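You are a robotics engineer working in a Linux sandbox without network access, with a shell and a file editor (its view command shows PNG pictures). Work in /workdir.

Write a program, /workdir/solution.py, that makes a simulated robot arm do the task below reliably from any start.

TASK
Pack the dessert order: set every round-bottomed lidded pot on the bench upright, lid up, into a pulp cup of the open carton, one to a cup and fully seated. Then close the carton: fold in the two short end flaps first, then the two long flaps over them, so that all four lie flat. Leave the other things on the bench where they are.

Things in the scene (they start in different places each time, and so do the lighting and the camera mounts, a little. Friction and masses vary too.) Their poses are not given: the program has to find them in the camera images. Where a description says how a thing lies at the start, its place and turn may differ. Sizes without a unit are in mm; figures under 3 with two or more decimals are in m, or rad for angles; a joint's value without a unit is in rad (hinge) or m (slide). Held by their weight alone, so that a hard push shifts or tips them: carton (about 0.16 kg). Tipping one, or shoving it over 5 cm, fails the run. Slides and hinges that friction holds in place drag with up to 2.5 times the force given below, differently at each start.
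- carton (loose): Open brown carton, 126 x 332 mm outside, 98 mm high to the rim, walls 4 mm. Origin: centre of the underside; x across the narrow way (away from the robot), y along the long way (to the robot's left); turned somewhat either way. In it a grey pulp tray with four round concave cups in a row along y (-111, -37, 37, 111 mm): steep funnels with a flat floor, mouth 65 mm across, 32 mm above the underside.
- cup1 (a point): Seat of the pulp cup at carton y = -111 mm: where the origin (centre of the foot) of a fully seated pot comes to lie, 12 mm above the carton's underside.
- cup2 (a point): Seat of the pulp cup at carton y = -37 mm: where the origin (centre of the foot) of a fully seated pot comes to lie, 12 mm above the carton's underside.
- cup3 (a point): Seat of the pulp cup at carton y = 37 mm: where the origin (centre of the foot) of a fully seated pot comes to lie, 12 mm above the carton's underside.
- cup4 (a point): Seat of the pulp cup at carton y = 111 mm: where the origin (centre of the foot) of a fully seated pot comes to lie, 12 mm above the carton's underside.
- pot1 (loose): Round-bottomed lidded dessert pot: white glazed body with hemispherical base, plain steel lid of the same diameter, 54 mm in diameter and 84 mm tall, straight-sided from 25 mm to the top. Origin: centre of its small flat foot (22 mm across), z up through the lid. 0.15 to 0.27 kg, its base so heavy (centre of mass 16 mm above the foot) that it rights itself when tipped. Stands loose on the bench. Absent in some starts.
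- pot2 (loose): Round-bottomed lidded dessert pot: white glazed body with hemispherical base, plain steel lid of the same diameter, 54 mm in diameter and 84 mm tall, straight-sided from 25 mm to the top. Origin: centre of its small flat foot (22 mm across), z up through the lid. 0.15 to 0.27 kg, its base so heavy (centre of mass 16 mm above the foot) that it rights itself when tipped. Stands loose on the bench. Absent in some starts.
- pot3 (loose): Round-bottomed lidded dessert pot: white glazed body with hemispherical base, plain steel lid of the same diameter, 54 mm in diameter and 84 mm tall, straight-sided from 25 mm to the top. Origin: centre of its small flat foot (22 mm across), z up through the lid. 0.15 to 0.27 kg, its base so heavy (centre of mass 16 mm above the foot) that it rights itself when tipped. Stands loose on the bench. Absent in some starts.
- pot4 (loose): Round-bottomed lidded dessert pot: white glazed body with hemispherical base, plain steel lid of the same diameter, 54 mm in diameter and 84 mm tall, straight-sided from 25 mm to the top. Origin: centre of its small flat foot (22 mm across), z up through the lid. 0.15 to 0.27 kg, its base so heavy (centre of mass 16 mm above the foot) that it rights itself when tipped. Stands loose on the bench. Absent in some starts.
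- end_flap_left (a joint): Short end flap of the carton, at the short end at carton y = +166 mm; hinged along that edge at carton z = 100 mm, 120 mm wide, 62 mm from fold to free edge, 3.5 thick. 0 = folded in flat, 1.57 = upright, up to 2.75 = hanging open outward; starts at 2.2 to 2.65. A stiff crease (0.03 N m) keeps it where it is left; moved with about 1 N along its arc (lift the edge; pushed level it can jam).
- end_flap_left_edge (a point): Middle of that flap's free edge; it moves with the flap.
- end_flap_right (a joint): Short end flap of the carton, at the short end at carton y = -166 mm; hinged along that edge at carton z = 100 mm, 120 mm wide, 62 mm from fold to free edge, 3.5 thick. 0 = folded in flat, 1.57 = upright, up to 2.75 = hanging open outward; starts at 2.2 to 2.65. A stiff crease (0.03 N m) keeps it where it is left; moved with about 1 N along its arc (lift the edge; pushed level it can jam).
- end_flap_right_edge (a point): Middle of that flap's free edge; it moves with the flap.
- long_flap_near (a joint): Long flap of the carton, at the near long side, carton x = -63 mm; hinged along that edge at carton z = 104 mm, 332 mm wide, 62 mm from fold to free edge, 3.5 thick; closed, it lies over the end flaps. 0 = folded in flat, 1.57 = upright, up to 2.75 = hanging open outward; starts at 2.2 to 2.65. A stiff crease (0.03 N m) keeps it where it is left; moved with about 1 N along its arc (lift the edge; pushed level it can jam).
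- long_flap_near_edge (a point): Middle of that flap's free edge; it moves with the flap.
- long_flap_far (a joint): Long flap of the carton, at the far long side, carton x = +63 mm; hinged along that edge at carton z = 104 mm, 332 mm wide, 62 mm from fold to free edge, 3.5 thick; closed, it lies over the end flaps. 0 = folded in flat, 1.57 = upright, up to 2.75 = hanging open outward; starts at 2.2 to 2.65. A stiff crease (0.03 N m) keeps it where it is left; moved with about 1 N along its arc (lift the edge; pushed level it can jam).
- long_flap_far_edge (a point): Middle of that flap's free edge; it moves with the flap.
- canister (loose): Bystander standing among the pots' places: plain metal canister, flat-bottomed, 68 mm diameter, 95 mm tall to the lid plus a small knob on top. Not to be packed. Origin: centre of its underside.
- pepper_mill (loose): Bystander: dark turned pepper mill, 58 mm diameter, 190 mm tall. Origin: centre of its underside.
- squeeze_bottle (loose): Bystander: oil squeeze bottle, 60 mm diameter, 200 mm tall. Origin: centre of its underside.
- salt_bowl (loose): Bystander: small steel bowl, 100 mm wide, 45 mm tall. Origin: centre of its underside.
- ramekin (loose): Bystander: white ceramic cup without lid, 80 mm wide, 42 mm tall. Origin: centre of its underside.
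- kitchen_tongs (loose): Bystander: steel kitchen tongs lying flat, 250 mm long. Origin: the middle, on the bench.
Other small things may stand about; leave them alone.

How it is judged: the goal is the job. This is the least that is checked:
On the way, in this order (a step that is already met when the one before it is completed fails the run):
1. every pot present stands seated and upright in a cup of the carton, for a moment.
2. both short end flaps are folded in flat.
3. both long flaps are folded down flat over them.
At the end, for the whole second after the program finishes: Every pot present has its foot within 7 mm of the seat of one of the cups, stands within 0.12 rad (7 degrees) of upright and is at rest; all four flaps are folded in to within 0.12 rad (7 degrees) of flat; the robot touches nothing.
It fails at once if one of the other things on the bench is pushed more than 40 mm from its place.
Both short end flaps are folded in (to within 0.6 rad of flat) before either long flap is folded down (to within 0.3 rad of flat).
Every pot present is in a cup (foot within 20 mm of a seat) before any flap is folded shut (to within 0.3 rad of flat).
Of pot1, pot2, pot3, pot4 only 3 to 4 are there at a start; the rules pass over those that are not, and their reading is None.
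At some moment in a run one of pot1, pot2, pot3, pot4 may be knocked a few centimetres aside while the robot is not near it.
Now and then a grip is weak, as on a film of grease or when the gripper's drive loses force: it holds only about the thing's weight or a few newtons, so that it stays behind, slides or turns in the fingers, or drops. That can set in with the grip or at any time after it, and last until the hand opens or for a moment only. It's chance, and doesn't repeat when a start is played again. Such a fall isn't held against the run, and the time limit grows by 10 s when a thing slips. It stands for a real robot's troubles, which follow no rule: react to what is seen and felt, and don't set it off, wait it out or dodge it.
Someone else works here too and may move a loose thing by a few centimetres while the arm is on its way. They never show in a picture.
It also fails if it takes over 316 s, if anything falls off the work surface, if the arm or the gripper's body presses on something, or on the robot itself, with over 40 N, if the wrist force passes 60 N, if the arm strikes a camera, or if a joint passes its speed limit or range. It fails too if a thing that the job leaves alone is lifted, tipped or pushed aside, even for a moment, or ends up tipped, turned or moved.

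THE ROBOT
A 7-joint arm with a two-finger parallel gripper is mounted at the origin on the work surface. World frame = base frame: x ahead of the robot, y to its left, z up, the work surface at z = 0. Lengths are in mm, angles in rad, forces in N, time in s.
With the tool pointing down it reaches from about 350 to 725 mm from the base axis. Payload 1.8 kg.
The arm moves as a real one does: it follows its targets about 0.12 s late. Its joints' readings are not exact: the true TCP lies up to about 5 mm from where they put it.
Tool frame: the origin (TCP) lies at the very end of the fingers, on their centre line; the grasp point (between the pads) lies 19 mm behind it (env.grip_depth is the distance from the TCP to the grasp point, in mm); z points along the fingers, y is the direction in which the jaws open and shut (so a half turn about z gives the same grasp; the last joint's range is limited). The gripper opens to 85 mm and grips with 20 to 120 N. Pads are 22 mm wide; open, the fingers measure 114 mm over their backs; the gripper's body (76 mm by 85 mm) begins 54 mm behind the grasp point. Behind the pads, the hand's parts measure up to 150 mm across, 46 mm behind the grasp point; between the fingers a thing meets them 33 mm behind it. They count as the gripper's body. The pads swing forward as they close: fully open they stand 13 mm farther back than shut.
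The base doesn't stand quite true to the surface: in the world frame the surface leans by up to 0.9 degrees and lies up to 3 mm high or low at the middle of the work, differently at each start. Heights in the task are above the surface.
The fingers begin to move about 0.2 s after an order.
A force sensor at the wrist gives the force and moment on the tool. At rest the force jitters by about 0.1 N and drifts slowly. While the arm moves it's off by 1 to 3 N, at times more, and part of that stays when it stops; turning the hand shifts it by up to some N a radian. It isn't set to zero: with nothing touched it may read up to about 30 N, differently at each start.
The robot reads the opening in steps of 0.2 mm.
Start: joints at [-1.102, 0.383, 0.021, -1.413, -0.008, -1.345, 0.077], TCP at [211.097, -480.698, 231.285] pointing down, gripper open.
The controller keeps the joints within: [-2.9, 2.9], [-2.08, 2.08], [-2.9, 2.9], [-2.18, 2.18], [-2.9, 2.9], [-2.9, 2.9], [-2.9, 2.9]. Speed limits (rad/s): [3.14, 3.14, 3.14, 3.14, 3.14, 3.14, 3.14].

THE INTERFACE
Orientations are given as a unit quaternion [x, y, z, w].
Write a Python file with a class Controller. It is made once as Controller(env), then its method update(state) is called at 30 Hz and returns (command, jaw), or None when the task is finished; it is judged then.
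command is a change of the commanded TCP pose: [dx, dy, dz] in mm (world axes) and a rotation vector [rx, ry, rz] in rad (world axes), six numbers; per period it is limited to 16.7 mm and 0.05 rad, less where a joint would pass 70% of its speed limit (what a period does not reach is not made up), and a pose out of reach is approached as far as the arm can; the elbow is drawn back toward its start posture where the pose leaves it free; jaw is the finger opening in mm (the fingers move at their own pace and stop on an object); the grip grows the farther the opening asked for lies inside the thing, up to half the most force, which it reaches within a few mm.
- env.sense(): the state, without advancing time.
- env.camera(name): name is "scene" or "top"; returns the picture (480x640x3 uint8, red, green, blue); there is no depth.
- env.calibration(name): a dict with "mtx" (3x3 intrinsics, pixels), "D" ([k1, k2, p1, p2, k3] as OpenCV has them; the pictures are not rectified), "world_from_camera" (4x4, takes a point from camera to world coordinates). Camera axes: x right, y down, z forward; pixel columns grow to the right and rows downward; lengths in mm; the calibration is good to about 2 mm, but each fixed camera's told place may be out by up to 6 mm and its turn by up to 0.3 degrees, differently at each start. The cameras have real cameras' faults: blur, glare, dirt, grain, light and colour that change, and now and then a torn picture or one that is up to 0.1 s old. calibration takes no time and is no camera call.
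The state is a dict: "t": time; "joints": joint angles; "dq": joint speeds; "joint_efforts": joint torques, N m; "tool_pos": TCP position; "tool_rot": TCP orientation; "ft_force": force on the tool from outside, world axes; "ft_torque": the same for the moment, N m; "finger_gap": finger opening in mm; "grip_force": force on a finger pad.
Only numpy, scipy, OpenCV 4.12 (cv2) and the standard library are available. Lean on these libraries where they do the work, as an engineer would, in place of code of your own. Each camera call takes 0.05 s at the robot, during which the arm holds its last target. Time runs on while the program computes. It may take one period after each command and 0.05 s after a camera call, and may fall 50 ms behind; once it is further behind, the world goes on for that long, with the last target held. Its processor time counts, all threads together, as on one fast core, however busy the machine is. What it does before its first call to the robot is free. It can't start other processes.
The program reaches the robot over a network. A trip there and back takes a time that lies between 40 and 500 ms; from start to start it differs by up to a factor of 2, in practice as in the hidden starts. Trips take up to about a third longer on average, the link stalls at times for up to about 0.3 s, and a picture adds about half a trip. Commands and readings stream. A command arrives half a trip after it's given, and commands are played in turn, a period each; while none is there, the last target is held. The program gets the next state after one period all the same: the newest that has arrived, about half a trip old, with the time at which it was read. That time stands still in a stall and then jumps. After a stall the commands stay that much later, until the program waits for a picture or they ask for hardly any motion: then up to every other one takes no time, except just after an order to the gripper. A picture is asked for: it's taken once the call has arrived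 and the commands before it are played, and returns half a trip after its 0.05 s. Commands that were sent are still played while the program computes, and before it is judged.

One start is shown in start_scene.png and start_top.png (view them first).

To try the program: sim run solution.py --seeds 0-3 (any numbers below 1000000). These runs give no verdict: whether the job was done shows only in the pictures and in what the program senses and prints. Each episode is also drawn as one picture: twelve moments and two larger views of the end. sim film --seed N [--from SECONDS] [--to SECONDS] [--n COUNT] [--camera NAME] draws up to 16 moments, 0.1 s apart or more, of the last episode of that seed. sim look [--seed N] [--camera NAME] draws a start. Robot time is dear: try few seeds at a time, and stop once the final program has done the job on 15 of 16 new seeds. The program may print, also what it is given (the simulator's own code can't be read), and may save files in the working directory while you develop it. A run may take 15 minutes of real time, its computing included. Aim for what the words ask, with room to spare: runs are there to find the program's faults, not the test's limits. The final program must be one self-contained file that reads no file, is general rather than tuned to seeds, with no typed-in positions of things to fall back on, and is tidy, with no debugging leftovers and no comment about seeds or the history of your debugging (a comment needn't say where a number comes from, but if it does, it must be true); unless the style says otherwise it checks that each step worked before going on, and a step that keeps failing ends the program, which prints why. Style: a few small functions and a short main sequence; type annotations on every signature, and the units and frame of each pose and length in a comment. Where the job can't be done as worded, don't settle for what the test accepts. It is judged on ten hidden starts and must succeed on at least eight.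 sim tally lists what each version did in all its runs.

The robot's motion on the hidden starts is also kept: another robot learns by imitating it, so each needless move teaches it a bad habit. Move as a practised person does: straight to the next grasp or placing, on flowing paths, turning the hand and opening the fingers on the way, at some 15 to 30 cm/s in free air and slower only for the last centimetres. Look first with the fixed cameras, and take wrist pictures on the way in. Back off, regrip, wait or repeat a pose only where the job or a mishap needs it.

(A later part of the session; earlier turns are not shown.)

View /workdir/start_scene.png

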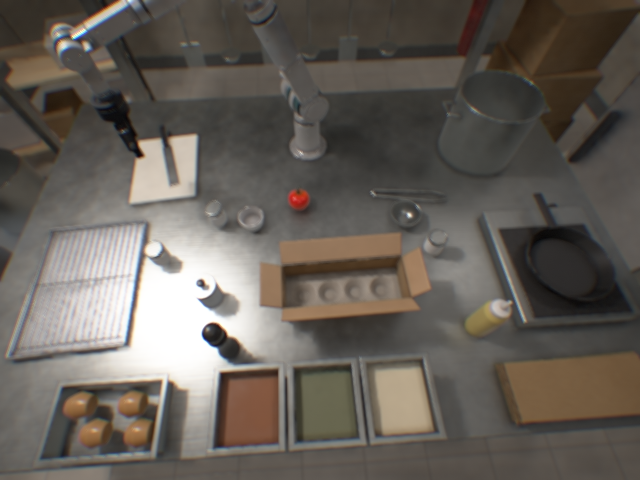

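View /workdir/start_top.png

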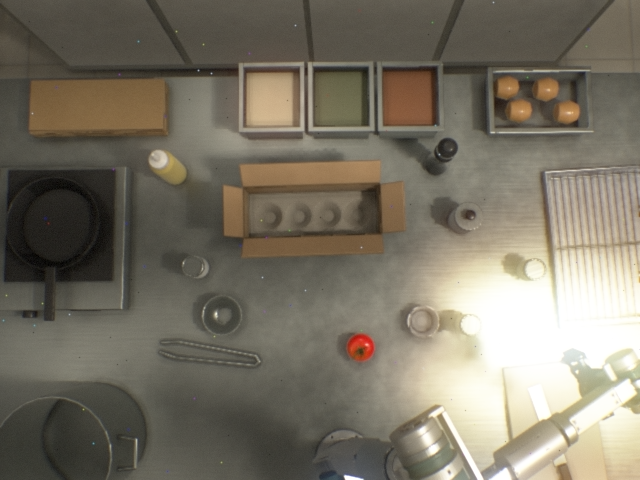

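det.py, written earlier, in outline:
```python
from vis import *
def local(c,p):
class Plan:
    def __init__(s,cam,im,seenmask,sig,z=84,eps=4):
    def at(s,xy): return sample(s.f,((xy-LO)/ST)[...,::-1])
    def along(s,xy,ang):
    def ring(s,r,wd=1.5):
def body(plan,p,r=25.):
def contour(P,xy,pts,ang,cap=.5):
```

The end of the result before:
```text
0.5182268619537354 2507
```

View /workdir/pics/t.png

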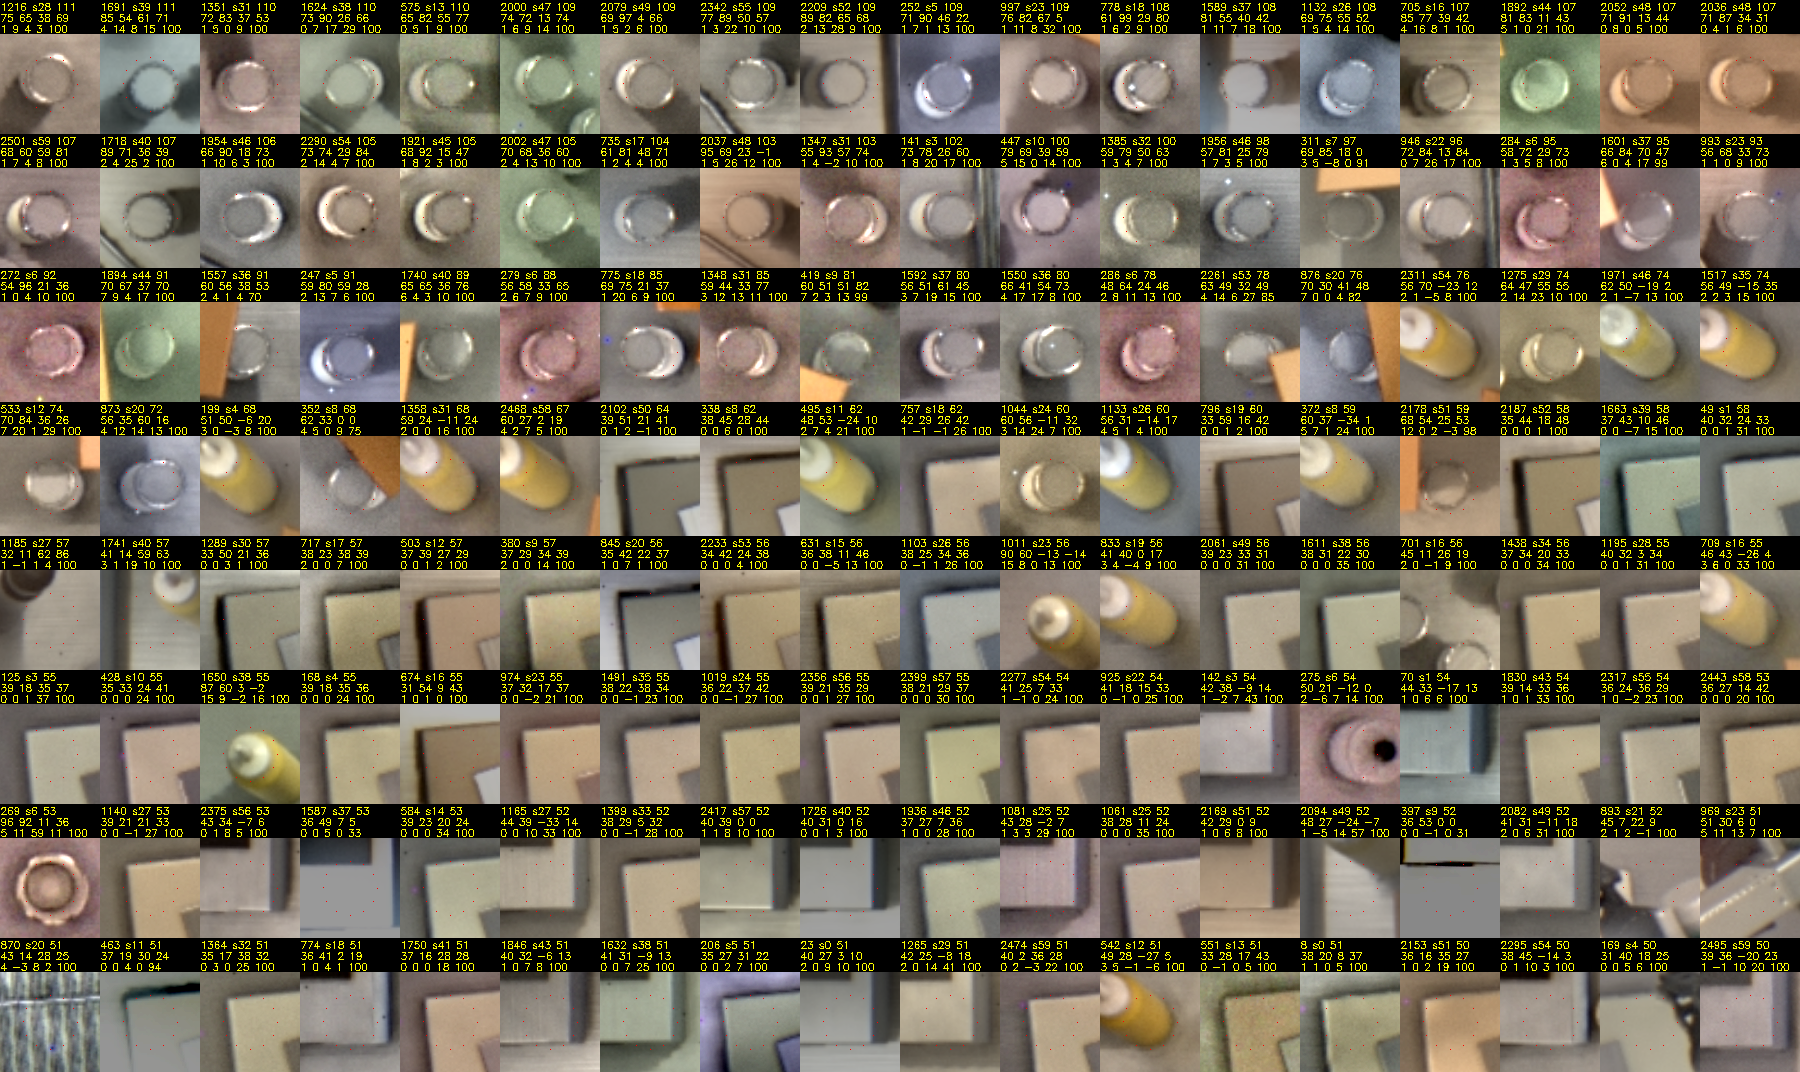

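```bash
cd /workdir; cat >> det.py <<'E'
def spots(ch,sig):
    return cv2.GaussianBlur(ch,(0,0),sig)-cv2.GaussianBlur(ch,(0,0),sig*2.5)
def bystanders(cams,ims):
    G=grid((200,-560),(830,560),3,0); out=[]; free=np.hypot(G[...,0],G[...,1])<900
    lg=[np.log(i.astype(np.float32)+15) for i in ims]
    dark=[-l.mean(2) for l in lg]; yellow=[2*l[...,1]-l[...,2]-l[...,0]-1*abs(l[...,0]-l[...,1]-np.median((l[...,0]-l[...,1])[::8,::8]))+(l[...,0]-l[...,2])*.5 for l in lg]
    for ch,sig,hs in((yellow,6,(30,80,130)),(dark,6,(25,95,165)),(dark,2.2,(108,))):
        sp=[spots(c,sig) for c in ch]
        if len(hs)==1:
            sp=[]
            for c in ch:
                b=cv2.GaussianBlur(c,(0,0),1.5); k=np.zeros((21,21),np.uint8); cv2.circle(k,(10,10),9,1); sp.append(b-cv2.dilate(b,k))
        v=np.array([sample(s,c.project(G+z*UP)) for s,c in zip(sp,cams) for z in hs])
        sc=(v.mean(0)+v.min(0))*free
        i=np.unravel_index(sc.argmax(),sc.shape); p=G[i]; 
        free=free&(np.linalg.norm(G-p,axis=2)>55)
        out.append((p,sc[i],(sc*free).max()))
    return out
E
cat > t_by.py <<'E'
from det import *
import pickle,time
np.set_printoptions(precision=2,suppress=True,linewidth=200)
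fit=pickle.load(open('data/fit.pkl','rb')); tiles=[]; B={}
for s,(cams,ims,c2) in fit.items():
    t=time.time(); o=bystanders(cams,ims); B[s]=o
    print(s,[(tuple(p[:2].astype(int).tolist()),round(float(a),2),round(float(b),2)) for p,a,b in o],round(time.time()-t,2))
    for (p,_,_),h,r in zip(o,(200,190,95),(30,29,34)):
        im=cv2.resize(ims[0],None,fx=2,fy=2)
        for z in(0,h): cv2.polylines(im,[np.round(cams[0].project(p+RING*r+z*UP)*2+.5).astype(np.int32)],True,(255,0,0))
        u,v=(cams[0].project(p+h/2*UP)*2).astype(int); tiles.append(im[v-60:v+60,u-60:u+60])
pickle.dump(B,open('data/by.pkl','wb'))
cv2.imwrite('pics/t.png',np.vstack([np.hstack(tiles[i:i+15]) for i in range(0,len(tiles),15)])[...,::-1])
E
python3 t_by.py
```

View /workdir/pics/t.png

```text
0 [((701, 448), 0.18, 0.13), ((779, -320), 0.52, 0.26), ((614, -221), 0.91, 0.11)] 0.27
1 [((665, 436), 0.23, 0.14), ((740, -284), 0.39, 0.33), ((443, -272), 0.69, 0.13)] 0.26
2 [((671, 421), 0.23, 0.07), ((731, -275), 0.51, 0.37), ((455, 385), 0.77, 0.13)] 0.27
3 [((686, 394), 0.16, 0.11), ((725, -332), 0.44, 0.29), ((581, -296), 0.61, 0.14)] 0.26
4 [((698, 361), 0.29, 0.14), ((749, -302), 0.5, 0.2), ((395, 409), 0.62, 0.2)] 0.26
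5 [((647, 382), 0.29, 0.13), ((743, -293), 0.47, 0.35), ((392, -236), 0.69, 0.16)] 0.26
6 [((677, 454), 0.29, 0.09), ((761, -272), 0.48, 0.2), ((401, -401), 0.97, 0.16)] 0.26
7 [((662, 409), 0.22, 0.16), ((743, -302), 0.44, 0.21), ((596, -386), 0.6, 0.21)] 0.26
8 [((653, 397), 0.31, 0.07), ((731, -308), 0.71, 0.24), ((371, -446), 0.92, 0.12)] 0.26
9 [((674, 391), 0.18, 0.14), ((743, -311), 0.49, 0.34), ((428, -410), 0.82, 0.08)] 0.26
10 [((686, 376), 0.25, 0.13), ((716, -329), 0.43, 0.34), ((614, -275), 0.82, 0.18)] 0.26
11 [((659, 406), 0.24, 0.12), ((746, -293), 0.44, 0.27), ((629, -440), 0.77, 0.16)] 0.23
12 [((665, 409), 0.26, 0.15), ((722, -251), 0.82, 0.35), ((533, -344), 0.91, 0.16)] 0.21
13 [((314, -104), 0.15, 0.14), ((764, -272), 0.57, 0.33), ((422, -380), 1.02, 0.16)] 0.26
14 [((665, 397), 0.32, 0.11), ((698, -242), 0.7, 0.26), ((569, -281), 0.93, 0.1)] 0.24
15 [((674, 394), 0.3, 0.09), ((752, -266), 0.83, 0.26), ((395, 406), 0.85, 0.15)] 0.21
16 [((668, 418), 0.18, 0.14), ((773, -299), 0.39, 0.26), ((422, -362), 0.52, 0.11)] 0.26
17 [((662, 394), 0.18, 0.12), ((734, -248), 0.46, 0.31), ((560, -257), 0.9, 0.09)] 0.26
18 [((692, 430), 0.22, 0.1), ((737, -323), 0.47, 0.18), ((554, -263), 0.75, 0.19)] 0.25
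19 [((641, 439), 0.3, 0.13), ((698, -275), 0.77, 0.31), ((614, -362), 1.13, 0.15)] 0.24
20 [((659, 403), 0.3, 0.11), ((704, -320), 0.61, 0.26), ((473, -296), 0.79, 0.14)] 0.24
21 [((722, 448), 0.18, 0.12), ((758, -296), 0.38, 0.22), ((386, 418), 0.44, 0.09)] 0.24
22 [((656, 430), 0.24, 0.11), ((722, -314), 0.52, 0.32), ((428, -245), 0.75, 0.22)] 0.23
23 [((674, 352), 0.27, 0.13), ((722, -299), 0.58, 0.26), ((386, -359), 0.41, 0.13)] 0.23
24 [((680, 394), 0.23, 0.15), ((713, -281), 0.52, 0.35), ((428, -260), 0.83, 0.16)] 0.26
25 [((686, 364), 0.29, 0.15), ((716, -302), 0.47, 0.27), ((377, 397), 0.5, 0.11)] 0.26
26 [((683, 391), 0.28, 0.13), ((719, -308), 0.54, 0.31), ((419, -239), 1.07, 0.18)] 0.26
27 [((647, 445), 0.27, 0.13), ((689, -296), 0.62, 0.3), ((593, -422), 0.78, 0.22)] 0.26
28 [((653, 409), 0.32, 0.11), ((746, -272), 0.75, 0.32), ((407, 388), 0.75, 0.15)] 0.25
29 [((716, 391), 0.12, 0.11), ((692, -341), 0.45, 0.25), ((395, 415), 0.42, 0.13)] 0.26
30 [((701, 418), 0.3, 0.15), ((746, -317), 0.89, 0.42), ((404, 424), 0.86, 0.23)] 0.25
31 [((707, 349), 0.28, 0.13), ((737, -302), 0.57, 0.32), ((587, -377), 1.02, 0.18)] 0.25
32 [((710, 442), 0.18, 0.13), ((746, -260), 0.42, 0.32), ((617, -266), 0.77, 0.13)] 0.25
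33 [((674, 379), 0.21, 0.14), ((707, -275), 0.5, 0.38), ((461, 373), 0.96, 0.07)] 0.26
34 [((659, 388), 0.32, 0.15), ((710, -299), 0.84, 0.33), ((611, -224), 0.84, 0.21)] 0.25
35 [((635, 442), 0.27, 0.11), ((758, -272), 0.54, 0.21), ((545, -392), 0.79, 0.12)] 0.26
36 [((680, 430), 0.27, 0.13), ((716, -344), 0.63, 0.25), ((392, -329), 0.81, 0.17)] 0.25
37 [((686, 346), 0.25, 0.14), ((770, -341), 0.46, 0.33), ((449, -254), 0.77, 0.09)] 0.26
38 [((638, 355), 0.23, 0.14), ((752, -329), 0.45, 0.25), ((593, -386), 0.63, 0.21)] 0.26
39 [((689, 370), 0.28, 0.14), ((740, -266), 0.42, 0.26), ((422, -233), 1.09, 0.2)] 0.26
40 [((299, -107), 0.14, 0.13), ((746, -323), 0.56, 0.25), ((590, -401), 0.76, 0.05)] 0.26
41 [((653, 427), 0.26, 0.07), ((740, -320), 0.61, 0.28), ((485, -146), 0.7, 0.08)] 0.25
42 [((668, 421), 0.33, 0.1), ((758, -311), 0.51, 0.34), ((275, -107), 0.5, 0.17)] 0.25
43 [((638, 427), 0.17, 0.12), ((701, -281), 0.47, 0.33), ((557, -239), 0.6, 0.08)] 0.25
44 [((305, 22), 0.13, 0.13), ((758, -338), 0.31, 0.3), ((395, -272), 0.68, 0.16)] 0.25
45 [((710, 394), 0.32, 0.09), ((716, -290), 0.52, 0.28), ((560, -383), 0.89, 0.21)] 0.25
46 [((680, 364), 0.25, 0.1), ((734, -257), 0.46, 0.19), ((566, -245), 0.88, 0.26)] 0.24
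47 [((314, -98), 0.15, 0.15), ((752, -272), 0.44, 0.31), ((422, 364), 0.78, 0.14)] 0.24
48 [((719, 367), 0.18, 0.12), ((752, -272), 0.5, 0.34), ((476, -407), 0.77, 0.2)] 0.25
49 [((683, 436), 0.23, 0.14), ((740, -344), 0.4, 0.24), ((578, -329), 0.64, 0.16)] 0.25
50 [((653, 415), 0.26, 0.15), ((698, -305), 0.82, 0.29), ((395, -359), 1.02, 0.29)] 0.24
51 [((662, 424), 0.17, 0.09), ((725, -311), 0.45, 0.29), ((398, 412), 0.54, 0.14)] 0.24
52 [((659, 403), 0.33, 0.1), ((701, -296), 0.66, 0.3), ((593, -248), 0.8, 0.15)] 0.25
53 [((713, 349), 0.32, 0.13), ((722, -299), 0.73, 0.31), ((611, -284), 0.75, 0.2)] 0.24
54 [((653, 418), 0.21, 0.12), ((686, -311), 0.54, 0.21), ((515, -419), 0.84, 0.29)] 0.24
55 [((698, 412), 0.21, 0.14), ((764, -296), 0.36, 0.29), ((662, -449), 0.61, 0.08)] 0.24
56 [((686, 343), 0.11, 0.1), ((758, -254), 0.38, 0.21), ((485, -461), 0.66, 0.09)] 0.24
57 [((686, 379), 0.22, 0.12), ((740, -308), 0.49, 0.28), ((590, -419), 0.84, 0.15)] 0.24
58 [((659, 439), 0.27, 0.11), ((767, -305), 0.64, 0.25), ((581, -224), 0.95, 0.08)] 0.25
59 [((314, -104), 0.14, 0.14), ((734, -257), 0.33, 0.24), ((422, -353), 0.46, 0.1)] 0.25
```

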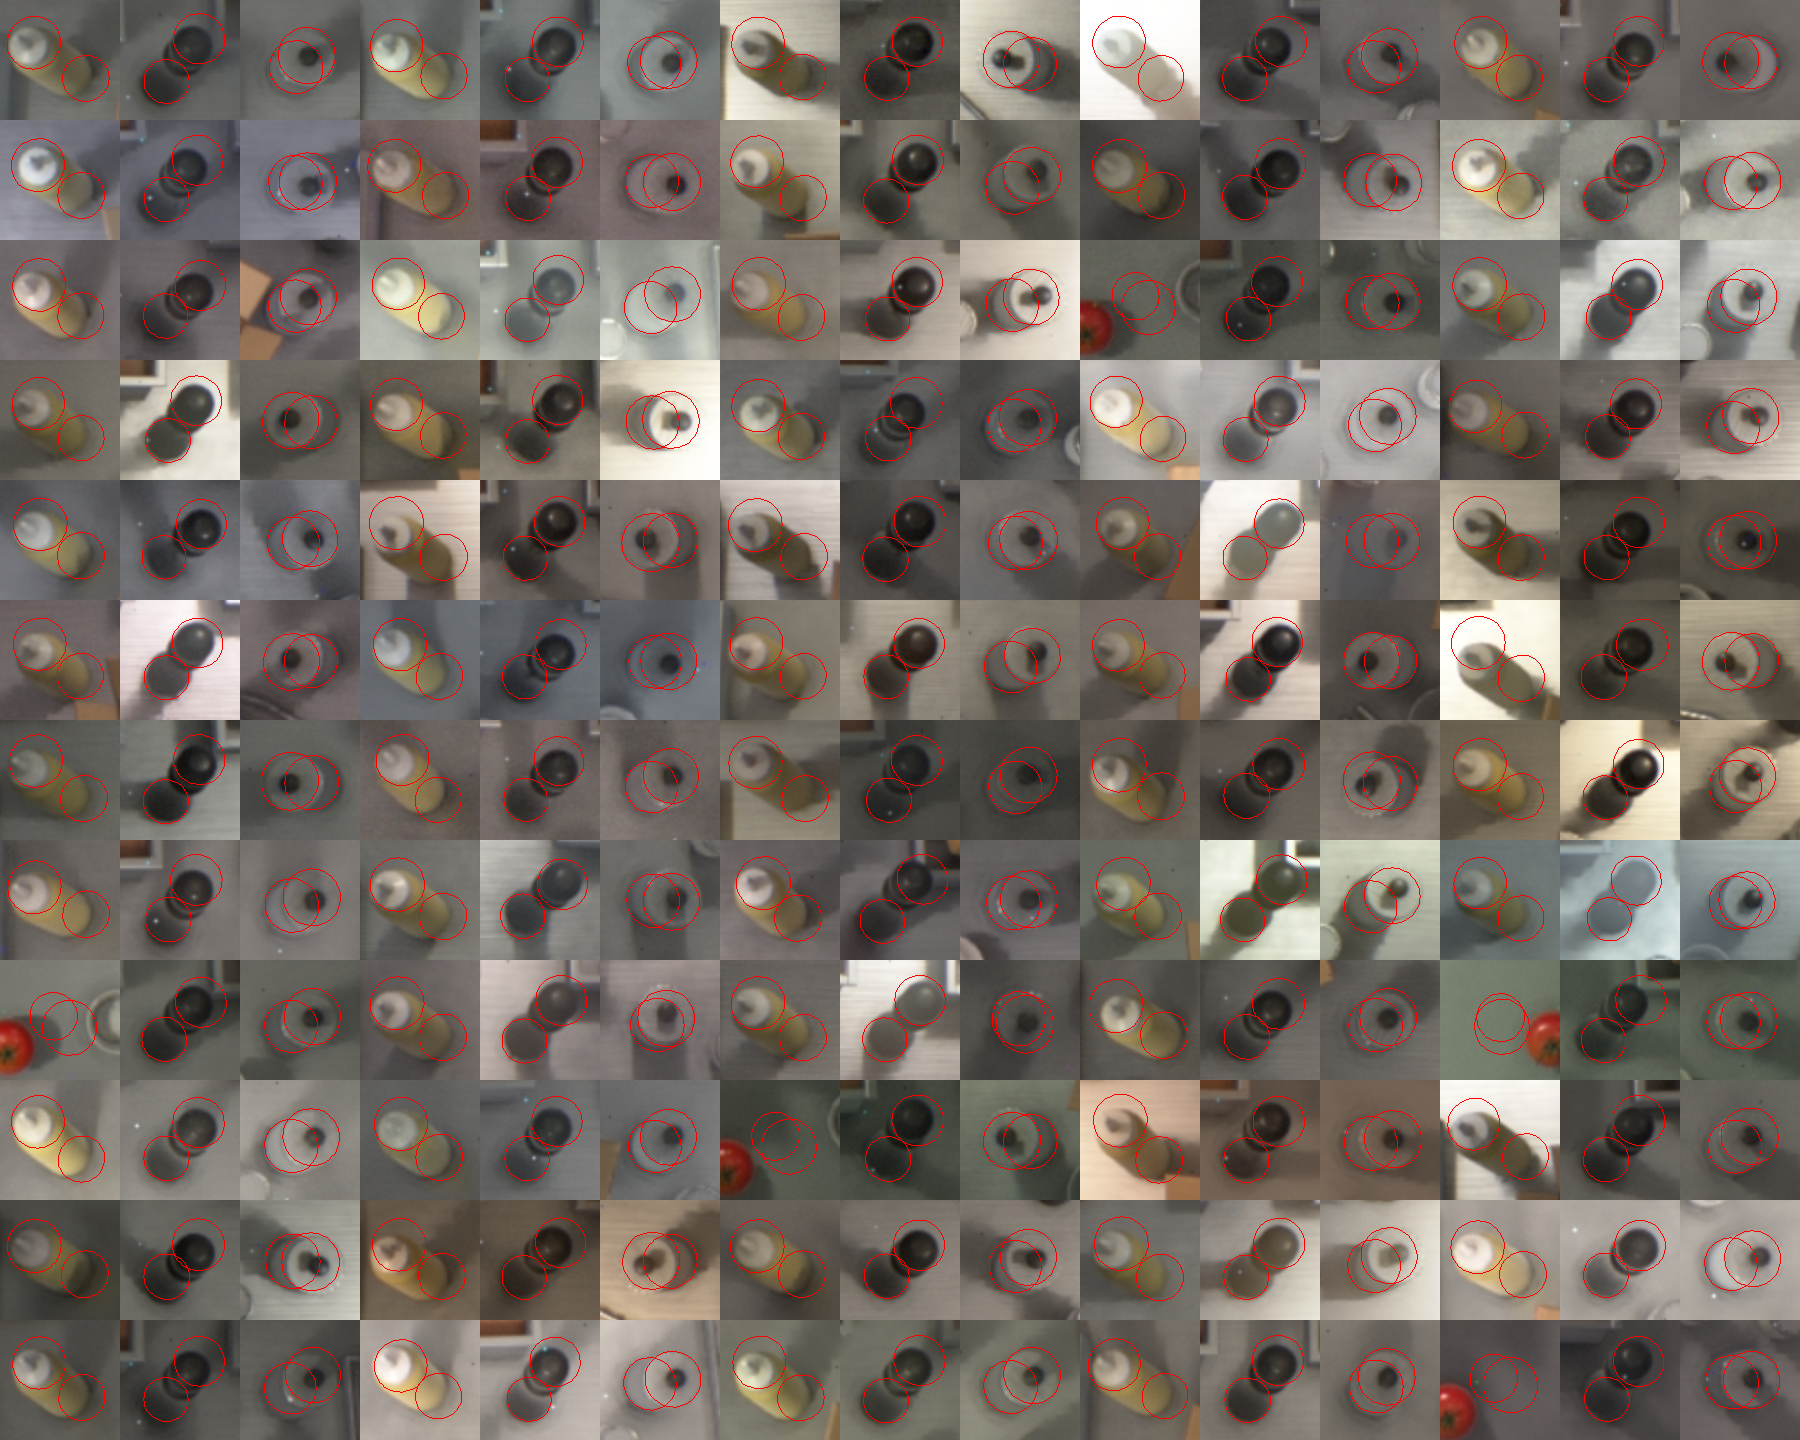

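```bash
cd /workdir; cat > grip.py <<'E'
from det import *
import itertools
def slab(profile,half):
    return np.array([(x,y,z) for y,z in profile for x in(-half,half)],float)
def hand_solids(gap):
    p=gap/2; jy=p+7.5; jz=-101.7+np.sqrt(57.5**2-(jy-13.2)**2)
    turn=np.arcsin(37/57.5)-np.arcsin((jy-13.2)/57.5)
    dy,dz=30.6+32*np.cos(turn-.13),-107.7+32*np.sin(turn-.13)
    finger=[slab([(p,jz),(p,jz+44.5),(p+7.5,jz+44.5),(p+14.5,jz+10)],11),
      slab([(p+2,jz),(p+10,jz+14),(jy+24,jz-4),(dy+6,dz-4),(dy-3,dz-7),(jy+12,jz-12)],12),
      slab([(30,-114),(30,-100),(dy,dz+6),(dy,dz-6)],10),
      slab([(7,-98),(19,-106),(jy+5,jz-3),(jy-5,jz+4)],19)]
    body=np.concatenate([RING[::3]*r+[0,0,z] for r,z in(([37.5,37.5,0],-174),([37.5,42,0],-125))]+[slab([(-38,-100),(38,-100),(-18,-88),(18,-88)],19)])
    return [body]+finger+[f*[1,-1,1] for f in finger]
def render(cam,solids,origin,size,k):
    m=np.zeros((size*k,size*k),np.uint8)
    for s in solids: cv2.fillConvexPoly(m,cv2.convexHull(np.round((cam.project(s)-origin)*k*16).astype(np.int32)),255,shift=4)
    return m
def hand_shift(cam,rgb,st,dbg=None):
    R=Rotation.from_quat(st['tool_rot']); solids=[R.apply(s)+st['tool_pos'] for s in hand_solids(st['finger_gap'])]
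    k=3; n=130; m=9
    o=np.round(cam.project(solids[0].mean(0)*.6+.4*st['tool_pos']))-n/2
    mask=cv2.GaussianBlur(render(cam,solids,o,n,k).astype(np.float32)/255,(0,0),2)
    px=grid(o-m,o+n+m-1e-3,1/k,0)[...,:2].transpose(1,0,2)
    g=cv2.GaussianBlur(sample(-rgb.astype(np.float32).mean(2),px),(0,0),2.5)
    gi=np.dstack(np.gradient(g))/(8-g)[...,None]; mag=np.linalg.norm(gi,axis=2,keepdims=True); gi/=np.sqrt(mag+.005)
    gm=np.dstack(np.gradient(mask))
    sc=cv2.matchTemplate(gi,gm,cv2.TM_CCORR)/np.linalg.norm(gm,axis=2).sum()
    _,best,_,loc=cv2.minMaxLoc(sc); sh=np.array(loc)/k-m
    if dbg is not None:
        im=cv2.resize(sample(rgb,px[loc[1]:loc[1]+n*k,loc[0]:loc[0]+n*k]),None,fx=1,fy=1)
        im=(255*(im/255.)**.7).astype(np.uint8)
        cv2.drawContours(im,cv2.findContours((mask>.5).astype(np.uint8),cv2.RETR_LIST,cv2.CHAIN_APPROX_NONE)[0],-1,(0,255,0)); dbg.append(im)
    return sh,best
if __name__=='__main__':
    import pickle,time
    d=pickle.load(open('data/p2.pkl','rb')); dbg=[]
    cam=Camera(d['cal_scene'])
    for p in d['pics']:
        t=time.time(); print(hand_shift(cam,p['scene'],p['st'],dbg),time.time()-t)
    cv2.imwrite('pics/t.png',cv2.resize(np.vstack([np.hstack(dbg[i:i+3]) for i in(0,3,6)]),None,fx=1.5,fy=1.5)[...,::-1])
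    cv2.imwrite('pics/t2.png',np.vstack([np.hstack([p['top'] for p in d['pics'][i:i+3]]) for i in(0,3,6)])[...,::-1])
    # kinematics
    L=d['log'][::10]; q=np.array([l['joints'] for l in L]); P=np.array([l['tool_pos'] for l in L]); RR=Rotation.from_quat([l['tool_rot'] for l in L])
    for signs in itertools.product((1,-1),repeat=3):
        Rs=[Rotation.identity(len(q))]
        for i,(ax,sg) in enumerate(zip('zyzyzyz',(1,signs[0],1,signs[1],1,signs[2],1))): Rs.append(Rs[-1]*Rotation.from_euler(ax,sg*q[:,i]))
        e=(Rs[-1].inv()*RR); print(signs,(e*e.mean().inv()).magnitude().mean())
        if (e*e.mean().inv()).magnitude().mean()<.02:
            M=np.concatenate([r.as_matrix() for r in Rs],2).reshape(-1,24); x=np.linalg.lstsq(M,P.ravel(),rcond=1e-4)[0]; print(x.reshape(-1,3).round(1),abs(M@x-P.ravel()).max())
E
OMP_NUM_THREADS=1 python3 grip.py
```

View /workdir/pics/t.png

View /workdir/pics/t2.png

```text
(array([-2.33333333, -1.33333333]), 0.1497419774532318) 0.0632479190826416
(array([-6.        , -8.66666667]), 0.14726974070072174) 0.048896074295043945
(array([-1.33333333, -1.        ]), 0.16704192757606506) 0.04860377311706543
(array([-0.66666667, -2.        ]), 0.16231337189674377) 0.0494229793548584
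(array([-0.33333333, -1.33333333]), 0.20438013970851898) 0.049397945404052734
(array([ 1., -1.]), 0.13430745899677277) 0.049594879150390625
(array([ 0.33333333, -1.33333333]), 0.15774144232273102) 0.0516972541809082
(array([-0.66666667,  0.33333333]), 0.16781744360923767) 0.050066471099853516
(array([-0.66666667,  0.        ]), 0.1714281439781189) 0.04987072944641113
(1, 1, 1) 0.44764349062141023
(1, 1, -1) 1.2648570296186454
(1, -1, 1) 1.1659269432166166
(1, -1, -1) 3.1565245012053717e-16
[[ -0.    0.  106.8]
 [  0.   30.4 106.8]
 [ -0.   30.4 220.6]
 [  0.  -28.8 220.6]
 [ -0.  -28.8 183.3]
 [  0.  -19.9 183.3]
 [  0.  -19.9 154.5]
 [ -0.   -0.  154.5]] 1.5063505998114124e-12
(-1, 1, 1) 0.007316597257091862
[[ 1.300e+00 -5.500e+00  8.050e+01]
 [ 2.758e+02  3.860e+01  8.050e+01]
 [-2.121e+02  3.860e+01 -8.610e+01]
 [-1.050e+01  9.360e+01 -8.610e+01]
 [-1.450e+01  9.360e+01  8.540e+01]
 [ 3.263e+02 -1.470e+02  8.540e+01]
 [-6.141e+02 -1.470e+02 -2.540e+01]
 [-1.000e-01 -4.600e+00 -2.540e+01]] 37.168620137119774
(-1, 1, -1) 1.1659816343144676
(-1, -1, 1) 1.2643171933918371
(-1, -1, -1) 0.44744480591007996
```

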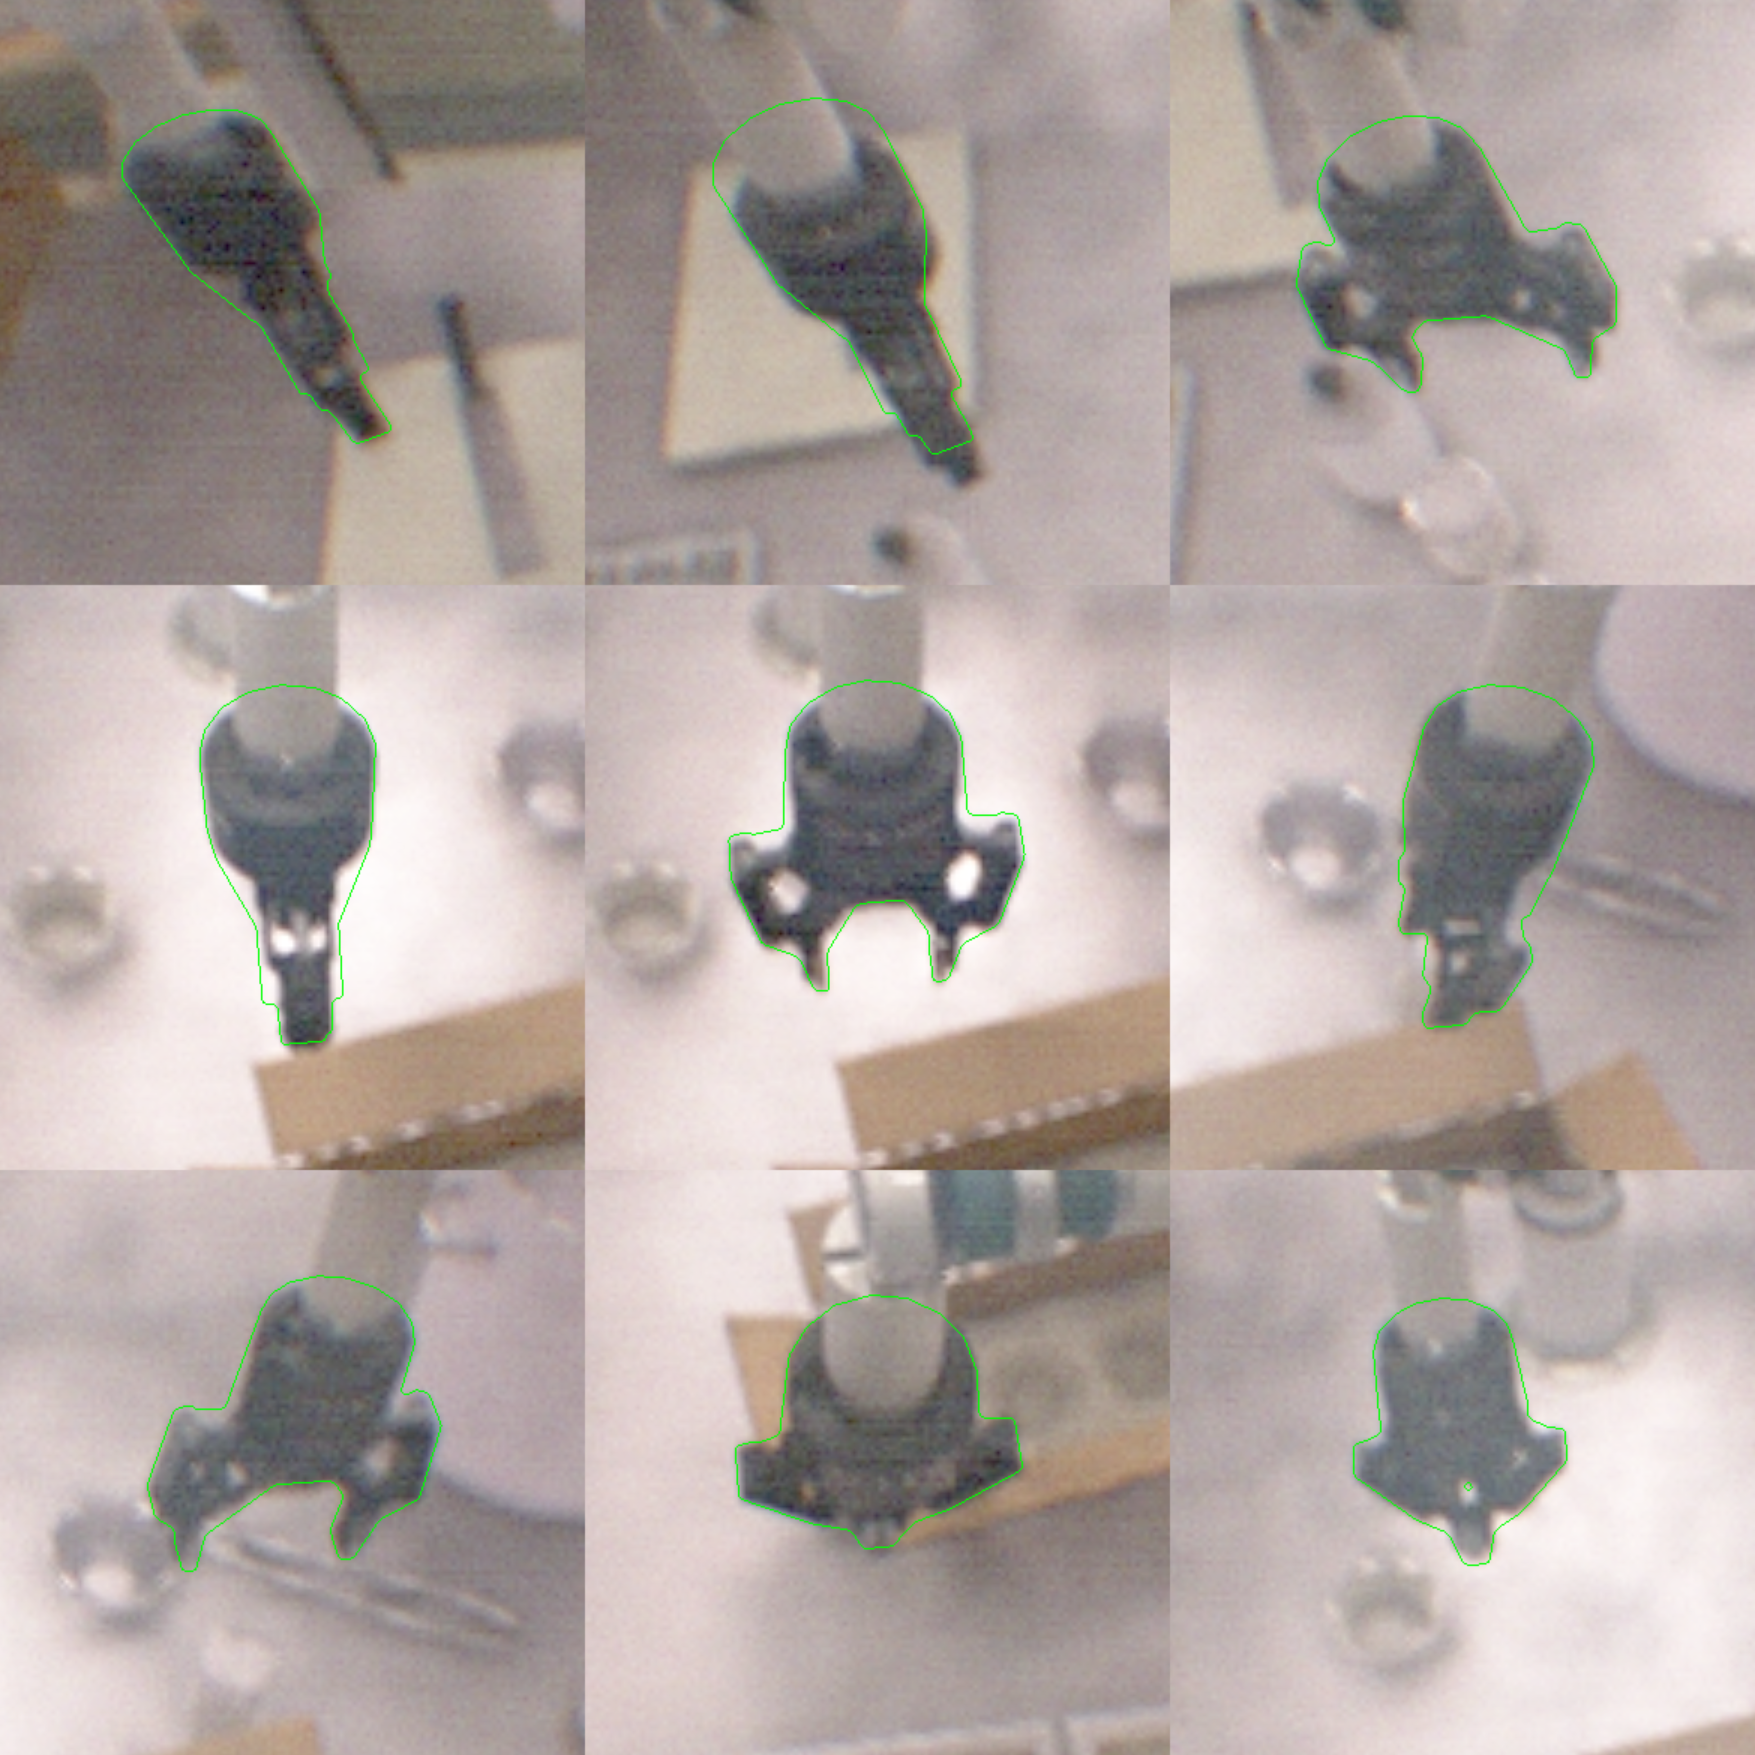

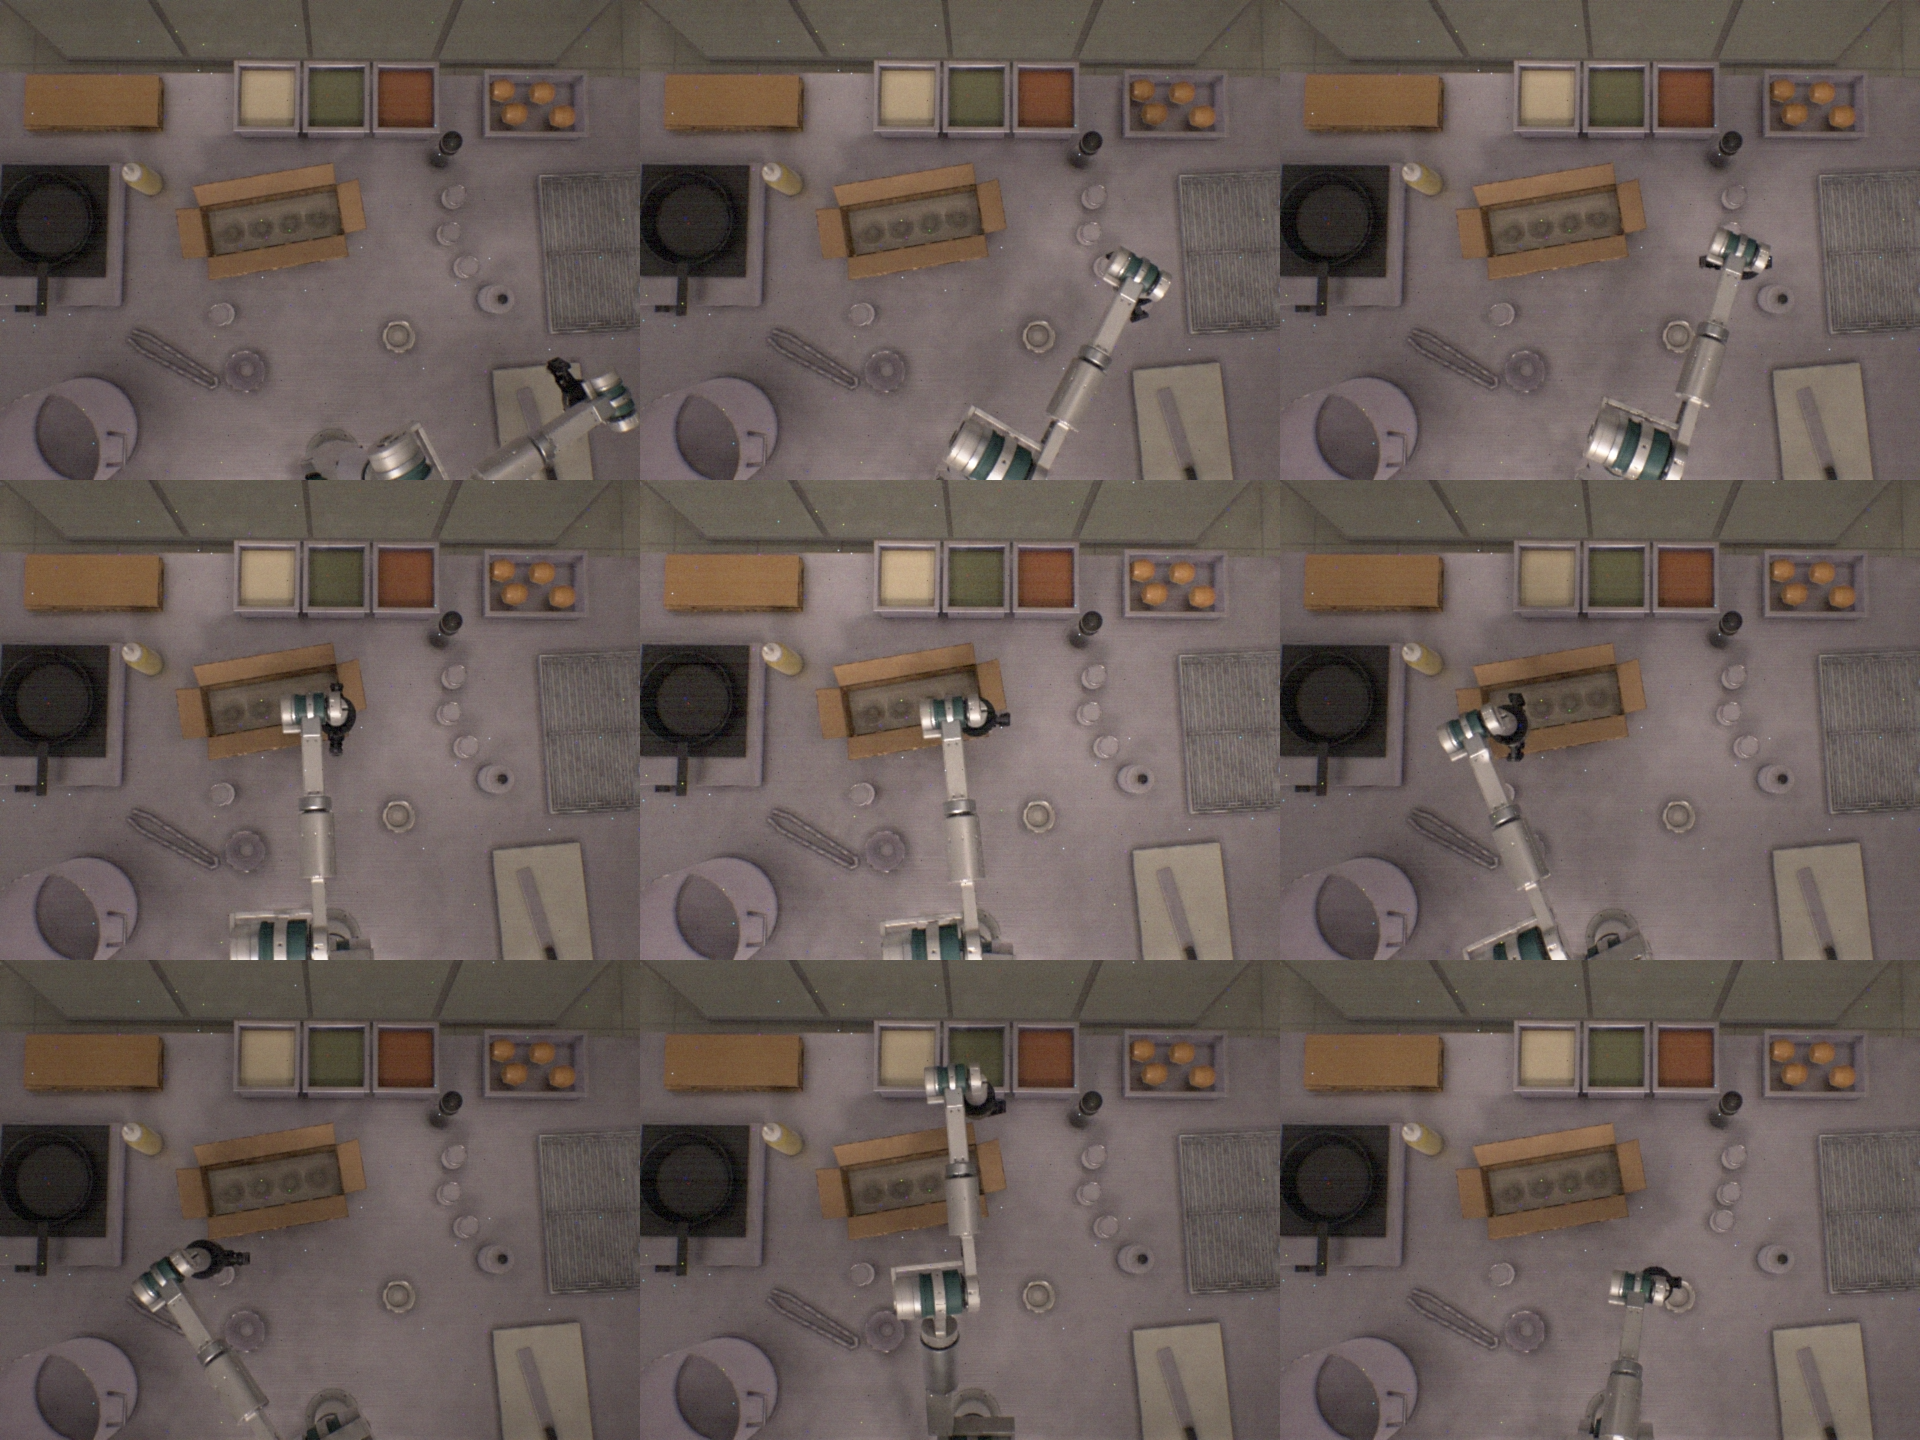

